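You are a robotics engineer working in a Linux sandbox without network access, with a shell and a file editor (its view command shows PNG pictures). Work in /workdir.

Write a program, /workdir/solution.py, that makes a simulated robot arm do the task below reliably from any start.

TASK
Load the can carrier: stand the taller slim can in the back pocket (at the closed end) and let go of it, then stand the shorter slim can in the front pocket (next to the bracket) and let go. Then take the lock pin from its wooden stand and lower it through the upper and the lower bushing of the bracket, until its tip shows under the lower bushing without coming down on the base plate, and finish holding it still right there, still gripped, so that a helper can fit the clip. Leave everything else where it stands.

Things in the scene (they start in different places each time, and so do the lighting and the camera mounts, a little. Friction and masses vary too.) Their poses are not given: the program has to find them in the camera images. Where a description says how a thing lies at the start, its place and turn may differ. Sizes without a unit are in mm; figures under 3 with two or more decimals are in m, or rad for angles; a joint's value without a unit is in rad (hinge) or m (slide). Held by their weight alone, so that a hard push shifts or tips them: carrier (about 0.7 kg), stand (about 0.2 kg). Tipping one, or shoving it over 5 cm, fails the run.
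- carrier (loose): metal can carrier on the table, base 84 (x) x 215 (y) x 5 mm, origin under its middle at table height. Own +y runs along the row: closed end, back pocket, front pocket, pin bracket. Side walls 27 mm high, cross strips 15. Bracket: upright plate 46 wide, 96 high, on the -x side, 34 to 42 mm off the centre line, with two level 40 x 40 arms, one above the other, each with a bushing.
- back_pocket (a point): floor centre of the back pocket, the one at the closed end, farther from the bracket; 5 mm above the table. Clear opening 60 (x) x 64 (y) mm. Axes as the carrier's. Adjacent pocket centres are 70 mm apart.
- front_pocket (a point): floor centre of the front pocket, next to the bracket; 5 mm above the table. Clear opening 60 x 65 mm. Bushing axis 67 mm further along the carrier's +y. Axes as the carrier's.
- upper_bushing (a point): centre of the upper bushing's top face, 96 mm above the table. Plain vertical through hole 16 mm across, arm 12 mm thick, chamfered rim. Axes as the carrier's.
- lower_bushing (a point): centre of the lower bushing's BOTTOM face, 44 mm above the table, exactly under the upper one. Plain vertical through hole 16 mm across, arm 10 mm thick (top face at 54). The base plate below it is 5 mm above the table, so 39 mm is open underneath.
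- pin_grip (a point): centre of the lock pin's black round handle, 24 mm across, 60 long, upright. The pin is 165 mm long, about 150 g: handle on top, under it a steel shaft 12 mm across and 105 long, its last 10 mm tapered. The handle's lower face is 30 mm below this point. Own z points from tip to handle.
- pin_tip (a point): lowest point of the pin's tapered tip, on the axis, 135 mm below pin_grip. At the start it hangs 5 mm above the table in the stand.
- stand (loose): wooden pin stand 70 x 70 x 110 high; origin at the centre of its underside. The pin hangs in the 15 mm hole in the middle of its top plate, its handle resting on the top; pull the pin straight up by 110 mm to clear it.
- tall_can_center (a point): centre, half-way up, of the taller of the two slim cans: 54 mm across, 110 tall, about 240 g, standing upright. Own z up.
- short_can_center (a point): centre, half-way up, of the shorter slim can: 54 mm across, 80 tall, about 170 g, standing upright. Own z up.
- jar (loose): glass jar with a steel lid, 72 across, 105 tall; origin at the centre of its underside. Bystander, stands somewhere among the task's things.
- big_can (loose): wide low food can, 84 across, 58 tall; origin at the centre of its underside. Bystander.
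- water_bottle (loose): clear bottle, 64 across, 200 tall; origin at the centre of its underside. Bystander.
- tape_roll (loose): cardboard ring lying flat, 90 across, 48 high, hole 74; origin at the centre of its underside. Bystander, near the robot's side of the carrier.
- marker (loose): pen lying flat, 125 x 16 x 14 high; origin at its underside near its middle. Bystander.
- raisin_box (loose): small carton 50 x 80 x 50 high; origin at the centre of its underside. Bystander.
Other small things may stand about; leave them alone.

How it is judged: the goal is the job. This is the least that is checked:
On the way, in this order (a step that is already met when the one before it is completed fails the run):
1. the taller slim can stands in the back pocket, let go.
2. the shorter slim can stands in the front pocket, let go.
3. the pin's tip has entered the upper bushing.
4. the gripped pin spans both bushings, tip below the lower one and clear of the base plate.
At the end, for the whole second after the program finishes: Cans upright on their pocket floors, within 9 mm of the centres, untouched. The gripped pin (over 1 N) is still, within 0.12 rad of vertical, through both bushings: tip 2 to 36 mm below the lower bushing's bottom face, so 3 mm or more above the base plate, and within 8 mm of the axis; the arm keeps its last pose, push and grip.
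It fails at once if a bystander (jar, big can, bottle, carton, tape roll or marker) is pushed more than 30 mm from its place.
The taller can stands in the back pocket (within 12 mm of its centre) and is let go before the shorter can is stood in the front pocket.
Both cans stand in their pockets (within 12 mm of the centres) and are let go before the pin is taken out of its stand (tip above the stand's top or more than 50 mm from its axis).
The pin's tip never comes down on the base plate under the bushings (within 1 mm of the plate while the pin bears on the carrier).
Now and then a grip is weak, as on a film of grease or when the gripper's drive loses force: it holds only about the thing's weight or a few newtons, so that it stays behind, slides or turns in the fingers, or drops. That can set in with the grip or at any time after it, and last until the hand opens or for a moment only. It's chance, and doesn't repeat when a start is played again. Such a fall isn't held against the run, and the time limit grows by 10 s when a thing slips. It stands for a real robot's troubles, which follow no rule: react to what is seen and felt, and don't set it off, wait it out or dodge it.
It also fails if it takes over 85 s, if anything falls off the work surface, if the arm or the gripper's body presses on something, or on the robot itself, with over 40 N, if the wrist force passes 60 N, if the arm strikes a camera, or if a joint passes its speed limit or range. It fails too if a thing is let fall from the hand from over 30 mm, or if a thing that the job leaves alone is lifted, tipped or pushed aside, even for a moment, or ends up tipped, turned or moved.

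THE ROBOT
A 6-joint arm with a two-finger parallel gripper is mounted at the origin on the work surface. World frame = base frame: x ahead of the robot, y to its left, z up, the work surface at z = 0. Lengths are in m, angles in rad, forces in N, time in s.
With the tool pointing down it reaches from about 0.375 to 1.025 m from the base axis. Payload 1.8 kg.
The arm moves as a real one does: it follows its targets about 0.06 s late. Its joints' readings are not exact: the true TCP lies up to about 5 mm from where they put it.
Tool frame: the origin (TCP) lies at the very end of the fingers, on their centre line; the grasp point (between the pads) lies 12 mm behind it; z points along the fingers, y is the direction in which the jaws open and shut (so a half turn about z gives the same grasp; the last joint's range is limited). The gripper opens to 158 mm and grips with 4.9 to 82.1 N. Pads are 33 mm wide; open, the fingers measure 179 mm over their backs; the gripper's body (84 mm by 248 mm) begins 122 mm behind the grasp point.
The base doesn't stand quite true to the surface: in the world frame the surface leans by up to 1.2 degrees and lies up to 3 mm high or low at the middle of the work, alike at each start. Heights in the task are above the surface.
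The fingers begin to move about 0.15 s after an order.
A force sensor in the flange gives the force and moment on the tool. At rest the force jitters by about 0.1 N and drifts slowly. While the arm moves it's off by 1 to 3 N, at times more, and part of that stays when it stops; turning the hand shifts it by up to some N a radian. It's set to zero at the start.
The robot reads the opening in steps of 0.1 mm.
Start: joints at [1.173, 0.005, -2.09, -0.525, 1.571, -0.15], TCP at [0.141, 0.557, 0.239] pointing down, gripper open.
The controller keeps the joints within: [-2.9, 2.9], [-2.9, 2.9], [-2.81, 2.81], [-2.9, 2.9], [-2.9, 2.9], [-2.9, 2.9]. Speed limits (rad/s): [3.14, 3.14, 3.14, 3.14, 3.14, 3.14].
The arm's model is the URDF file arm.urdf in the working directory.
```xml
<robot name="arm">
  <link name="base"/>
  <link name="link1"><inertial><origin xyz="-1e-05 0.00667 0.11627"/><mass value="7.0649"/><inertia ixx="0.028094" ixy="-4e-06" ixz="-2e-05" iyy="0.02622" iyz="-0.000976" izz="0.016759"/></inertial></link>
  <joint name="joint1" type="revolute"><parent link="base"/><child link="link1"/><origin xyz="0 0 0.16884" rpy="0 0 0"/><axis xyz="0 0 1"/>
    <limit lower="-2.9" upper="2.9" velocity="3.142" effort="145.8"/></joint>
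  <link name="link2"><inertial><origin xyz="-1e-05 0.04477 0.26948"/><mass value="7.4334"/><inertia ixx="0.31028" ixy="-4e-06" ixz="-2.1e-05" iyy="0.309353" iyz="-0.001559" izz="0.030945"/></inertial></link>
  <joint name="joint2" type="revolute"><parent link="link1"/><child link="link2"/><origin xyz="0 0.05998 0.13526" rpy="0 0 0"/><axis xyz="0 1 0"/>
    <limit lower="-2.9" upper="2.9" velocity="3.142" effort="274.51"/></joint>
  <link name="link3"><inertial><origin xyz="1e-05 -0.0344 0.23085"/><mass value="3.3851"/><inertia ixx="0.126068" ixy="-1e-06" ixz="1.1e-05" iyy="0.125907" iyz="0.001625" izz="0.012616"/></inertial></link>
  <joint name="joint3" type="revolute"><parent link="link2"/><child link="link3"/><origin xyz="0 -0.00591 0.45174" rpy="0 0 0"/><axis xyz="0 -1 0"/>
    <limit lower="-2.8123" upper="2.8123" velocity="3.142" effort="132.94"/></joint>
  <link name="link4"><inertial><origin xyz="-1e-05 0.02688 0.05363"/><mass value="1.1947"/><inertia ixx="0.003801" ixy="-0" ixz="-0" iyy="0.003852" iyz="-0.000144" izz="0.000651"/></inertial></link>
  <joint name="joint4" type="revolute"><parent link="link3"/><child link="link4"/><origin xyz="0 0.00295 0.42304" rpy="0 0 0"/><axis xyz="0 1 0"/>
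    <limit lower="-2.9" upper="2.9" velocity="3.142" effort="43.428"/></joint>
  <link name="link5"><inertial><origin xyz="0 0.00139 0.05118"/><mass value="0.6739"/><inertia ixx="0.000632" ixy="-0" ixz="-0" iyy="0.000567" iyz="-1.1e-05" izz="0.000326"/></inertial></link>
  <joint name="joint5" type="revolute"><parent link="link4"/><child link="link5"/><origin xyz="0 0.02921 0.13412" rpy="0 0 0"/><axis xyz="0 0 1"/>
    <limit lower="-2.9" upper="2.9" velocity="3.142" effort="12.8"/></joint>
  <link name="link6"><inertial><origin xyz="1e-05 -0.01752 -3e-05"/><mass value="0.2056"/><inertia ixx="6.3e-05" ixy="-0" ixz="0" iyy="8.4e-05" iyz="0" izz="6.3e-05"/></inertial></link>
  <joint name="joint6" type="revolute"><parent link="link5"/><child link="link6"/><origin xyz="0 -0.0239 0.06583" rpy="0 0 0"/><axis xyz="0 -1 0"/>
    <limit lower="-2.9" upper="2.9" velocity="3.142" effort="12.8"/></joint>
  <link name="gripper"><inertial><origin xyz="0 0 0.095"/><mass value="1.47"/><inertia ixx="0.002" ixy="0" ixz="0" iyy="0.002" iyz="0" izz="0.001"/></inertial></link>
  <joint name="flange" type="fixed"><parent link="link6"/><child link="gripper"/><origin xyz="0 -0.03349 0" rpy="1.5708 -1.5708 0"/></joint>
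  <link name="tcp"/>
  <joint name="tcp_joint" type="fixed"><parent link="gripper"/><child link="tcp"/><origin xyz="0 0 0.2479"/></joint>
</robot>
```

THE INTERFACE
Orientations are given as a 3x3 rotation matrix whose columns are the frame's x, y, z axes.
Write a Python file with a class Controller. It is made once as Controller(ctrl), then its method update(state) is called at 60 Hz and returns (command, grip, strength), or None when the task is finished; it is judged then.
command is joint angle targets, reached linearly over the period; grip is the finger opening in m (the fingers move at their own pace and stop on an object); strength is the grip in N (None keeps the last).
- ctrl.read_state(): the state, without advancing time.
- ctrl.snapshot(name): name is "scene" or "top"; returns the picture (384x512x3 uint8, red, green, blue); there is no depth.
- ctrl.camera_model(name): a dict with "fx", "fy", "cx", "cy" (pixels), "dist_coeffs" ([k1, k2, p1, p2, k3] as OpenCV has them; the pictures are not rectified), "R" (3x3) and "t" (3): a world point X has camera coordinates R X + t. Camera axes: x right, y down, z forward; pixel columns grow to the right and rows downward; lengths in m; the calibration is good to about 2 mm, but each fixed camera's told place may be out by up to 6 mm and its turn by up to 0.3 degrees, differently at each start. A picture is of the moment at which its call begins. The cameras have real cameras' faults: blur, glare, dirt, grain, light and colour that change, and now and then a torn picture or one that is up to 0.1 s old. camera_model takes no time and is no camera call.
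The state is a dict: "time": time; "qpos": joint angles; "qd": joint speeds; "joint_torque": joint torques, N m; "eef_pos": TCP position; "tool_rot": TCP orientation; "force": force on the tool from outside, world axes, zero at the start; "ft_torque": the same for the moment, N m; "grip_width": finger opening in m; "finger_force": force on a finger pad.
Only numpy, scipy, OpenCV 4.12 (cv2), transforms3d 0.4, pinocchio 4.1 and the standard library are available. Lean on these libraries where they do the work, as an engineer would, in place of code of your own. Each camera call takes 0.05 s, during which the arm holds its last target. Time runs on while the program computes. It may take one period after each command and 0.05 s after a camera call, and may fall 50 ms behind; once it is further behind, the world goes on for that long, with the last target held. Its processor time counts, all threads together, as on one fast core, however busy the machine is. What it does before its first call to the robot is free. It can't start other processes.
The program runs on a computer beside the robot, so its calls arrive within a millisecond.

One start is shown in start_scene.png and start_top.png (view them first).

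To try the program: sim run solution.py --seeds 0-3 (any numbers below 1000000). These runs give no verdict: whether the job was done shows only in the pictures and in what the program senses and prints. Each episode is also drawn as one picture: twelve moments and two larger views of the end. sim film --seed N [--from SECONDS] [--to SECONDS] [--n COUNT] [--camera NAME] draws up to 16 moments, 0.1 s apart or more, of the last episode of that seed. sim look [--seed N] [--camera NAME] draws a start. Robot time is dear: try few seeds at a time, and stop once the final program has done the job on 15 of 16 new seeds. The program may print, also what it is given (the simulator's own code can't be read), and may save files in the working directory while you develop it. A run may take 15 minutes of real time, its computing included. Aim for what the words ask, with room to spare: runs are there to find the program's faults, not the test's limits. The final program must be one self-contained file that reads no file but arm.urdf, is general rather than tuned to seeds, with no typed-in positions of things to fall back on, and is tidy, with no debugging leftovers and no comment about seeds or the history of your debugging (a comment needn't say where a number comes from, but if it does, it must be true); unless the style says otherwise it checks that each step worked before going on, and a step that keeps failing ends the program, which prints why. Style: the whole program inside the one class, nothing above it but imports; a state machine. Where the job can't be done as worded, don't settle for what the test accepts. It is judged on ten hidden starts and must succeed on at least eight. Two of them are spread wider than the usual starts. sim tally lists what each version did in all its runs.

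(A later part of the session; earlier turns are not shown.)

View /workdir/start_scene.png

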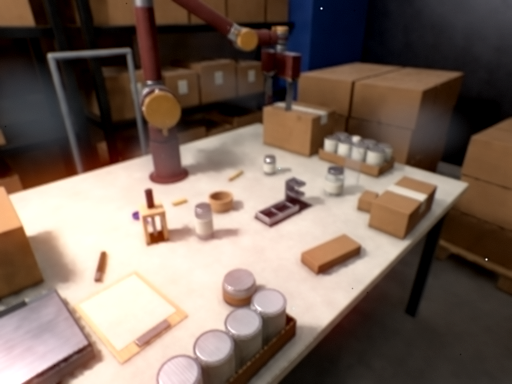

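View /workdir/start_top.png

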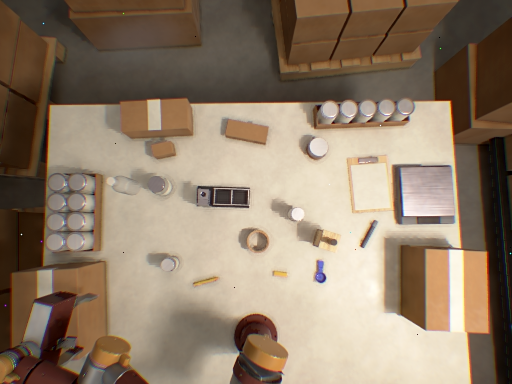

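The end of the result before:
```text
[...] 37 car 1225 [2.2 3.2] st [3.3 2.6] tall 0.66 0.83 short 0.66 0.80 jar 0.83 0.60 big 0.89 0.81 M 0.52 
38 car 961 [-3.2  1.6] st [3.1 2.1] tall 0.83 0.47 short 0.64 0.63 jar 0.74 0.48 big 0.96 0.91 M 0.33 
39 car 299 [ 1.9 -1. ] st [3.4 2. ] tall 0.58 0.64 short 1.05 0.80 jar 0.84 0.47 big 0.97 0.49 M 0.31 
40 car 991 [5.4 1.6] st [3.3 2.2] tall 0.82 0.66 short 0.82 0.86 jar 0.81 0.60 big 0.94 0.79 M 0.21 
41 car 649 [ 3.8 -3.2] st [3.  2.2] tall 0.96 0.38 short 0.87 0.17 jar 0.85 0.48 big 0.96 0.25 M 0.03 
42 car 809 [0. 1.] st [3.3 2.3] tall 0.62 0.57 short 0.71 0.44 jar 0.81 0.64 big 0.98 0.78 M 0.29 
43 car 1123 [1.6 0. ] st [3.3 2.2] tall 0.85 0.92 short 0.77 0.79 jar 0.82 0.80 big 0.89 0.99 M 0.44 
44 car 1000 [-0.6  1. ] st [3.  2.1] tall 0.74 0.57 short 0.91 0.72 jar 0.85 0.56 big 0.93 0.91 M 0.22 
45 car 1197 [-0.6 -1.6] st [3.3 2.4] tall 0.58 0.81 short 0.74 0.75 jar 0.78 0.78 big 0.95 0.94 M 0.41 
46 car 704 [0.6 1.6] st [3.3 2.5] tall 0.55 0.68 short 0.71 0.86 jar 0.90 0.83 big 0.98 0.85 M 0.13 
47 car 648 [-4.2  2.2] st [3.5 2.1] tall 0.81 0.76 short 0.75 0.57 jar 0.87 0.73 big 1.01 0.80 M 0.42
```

View /workdir/dev/v0.png

View /workdir/dev/v1.png

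View /workdir/dev/v2.png

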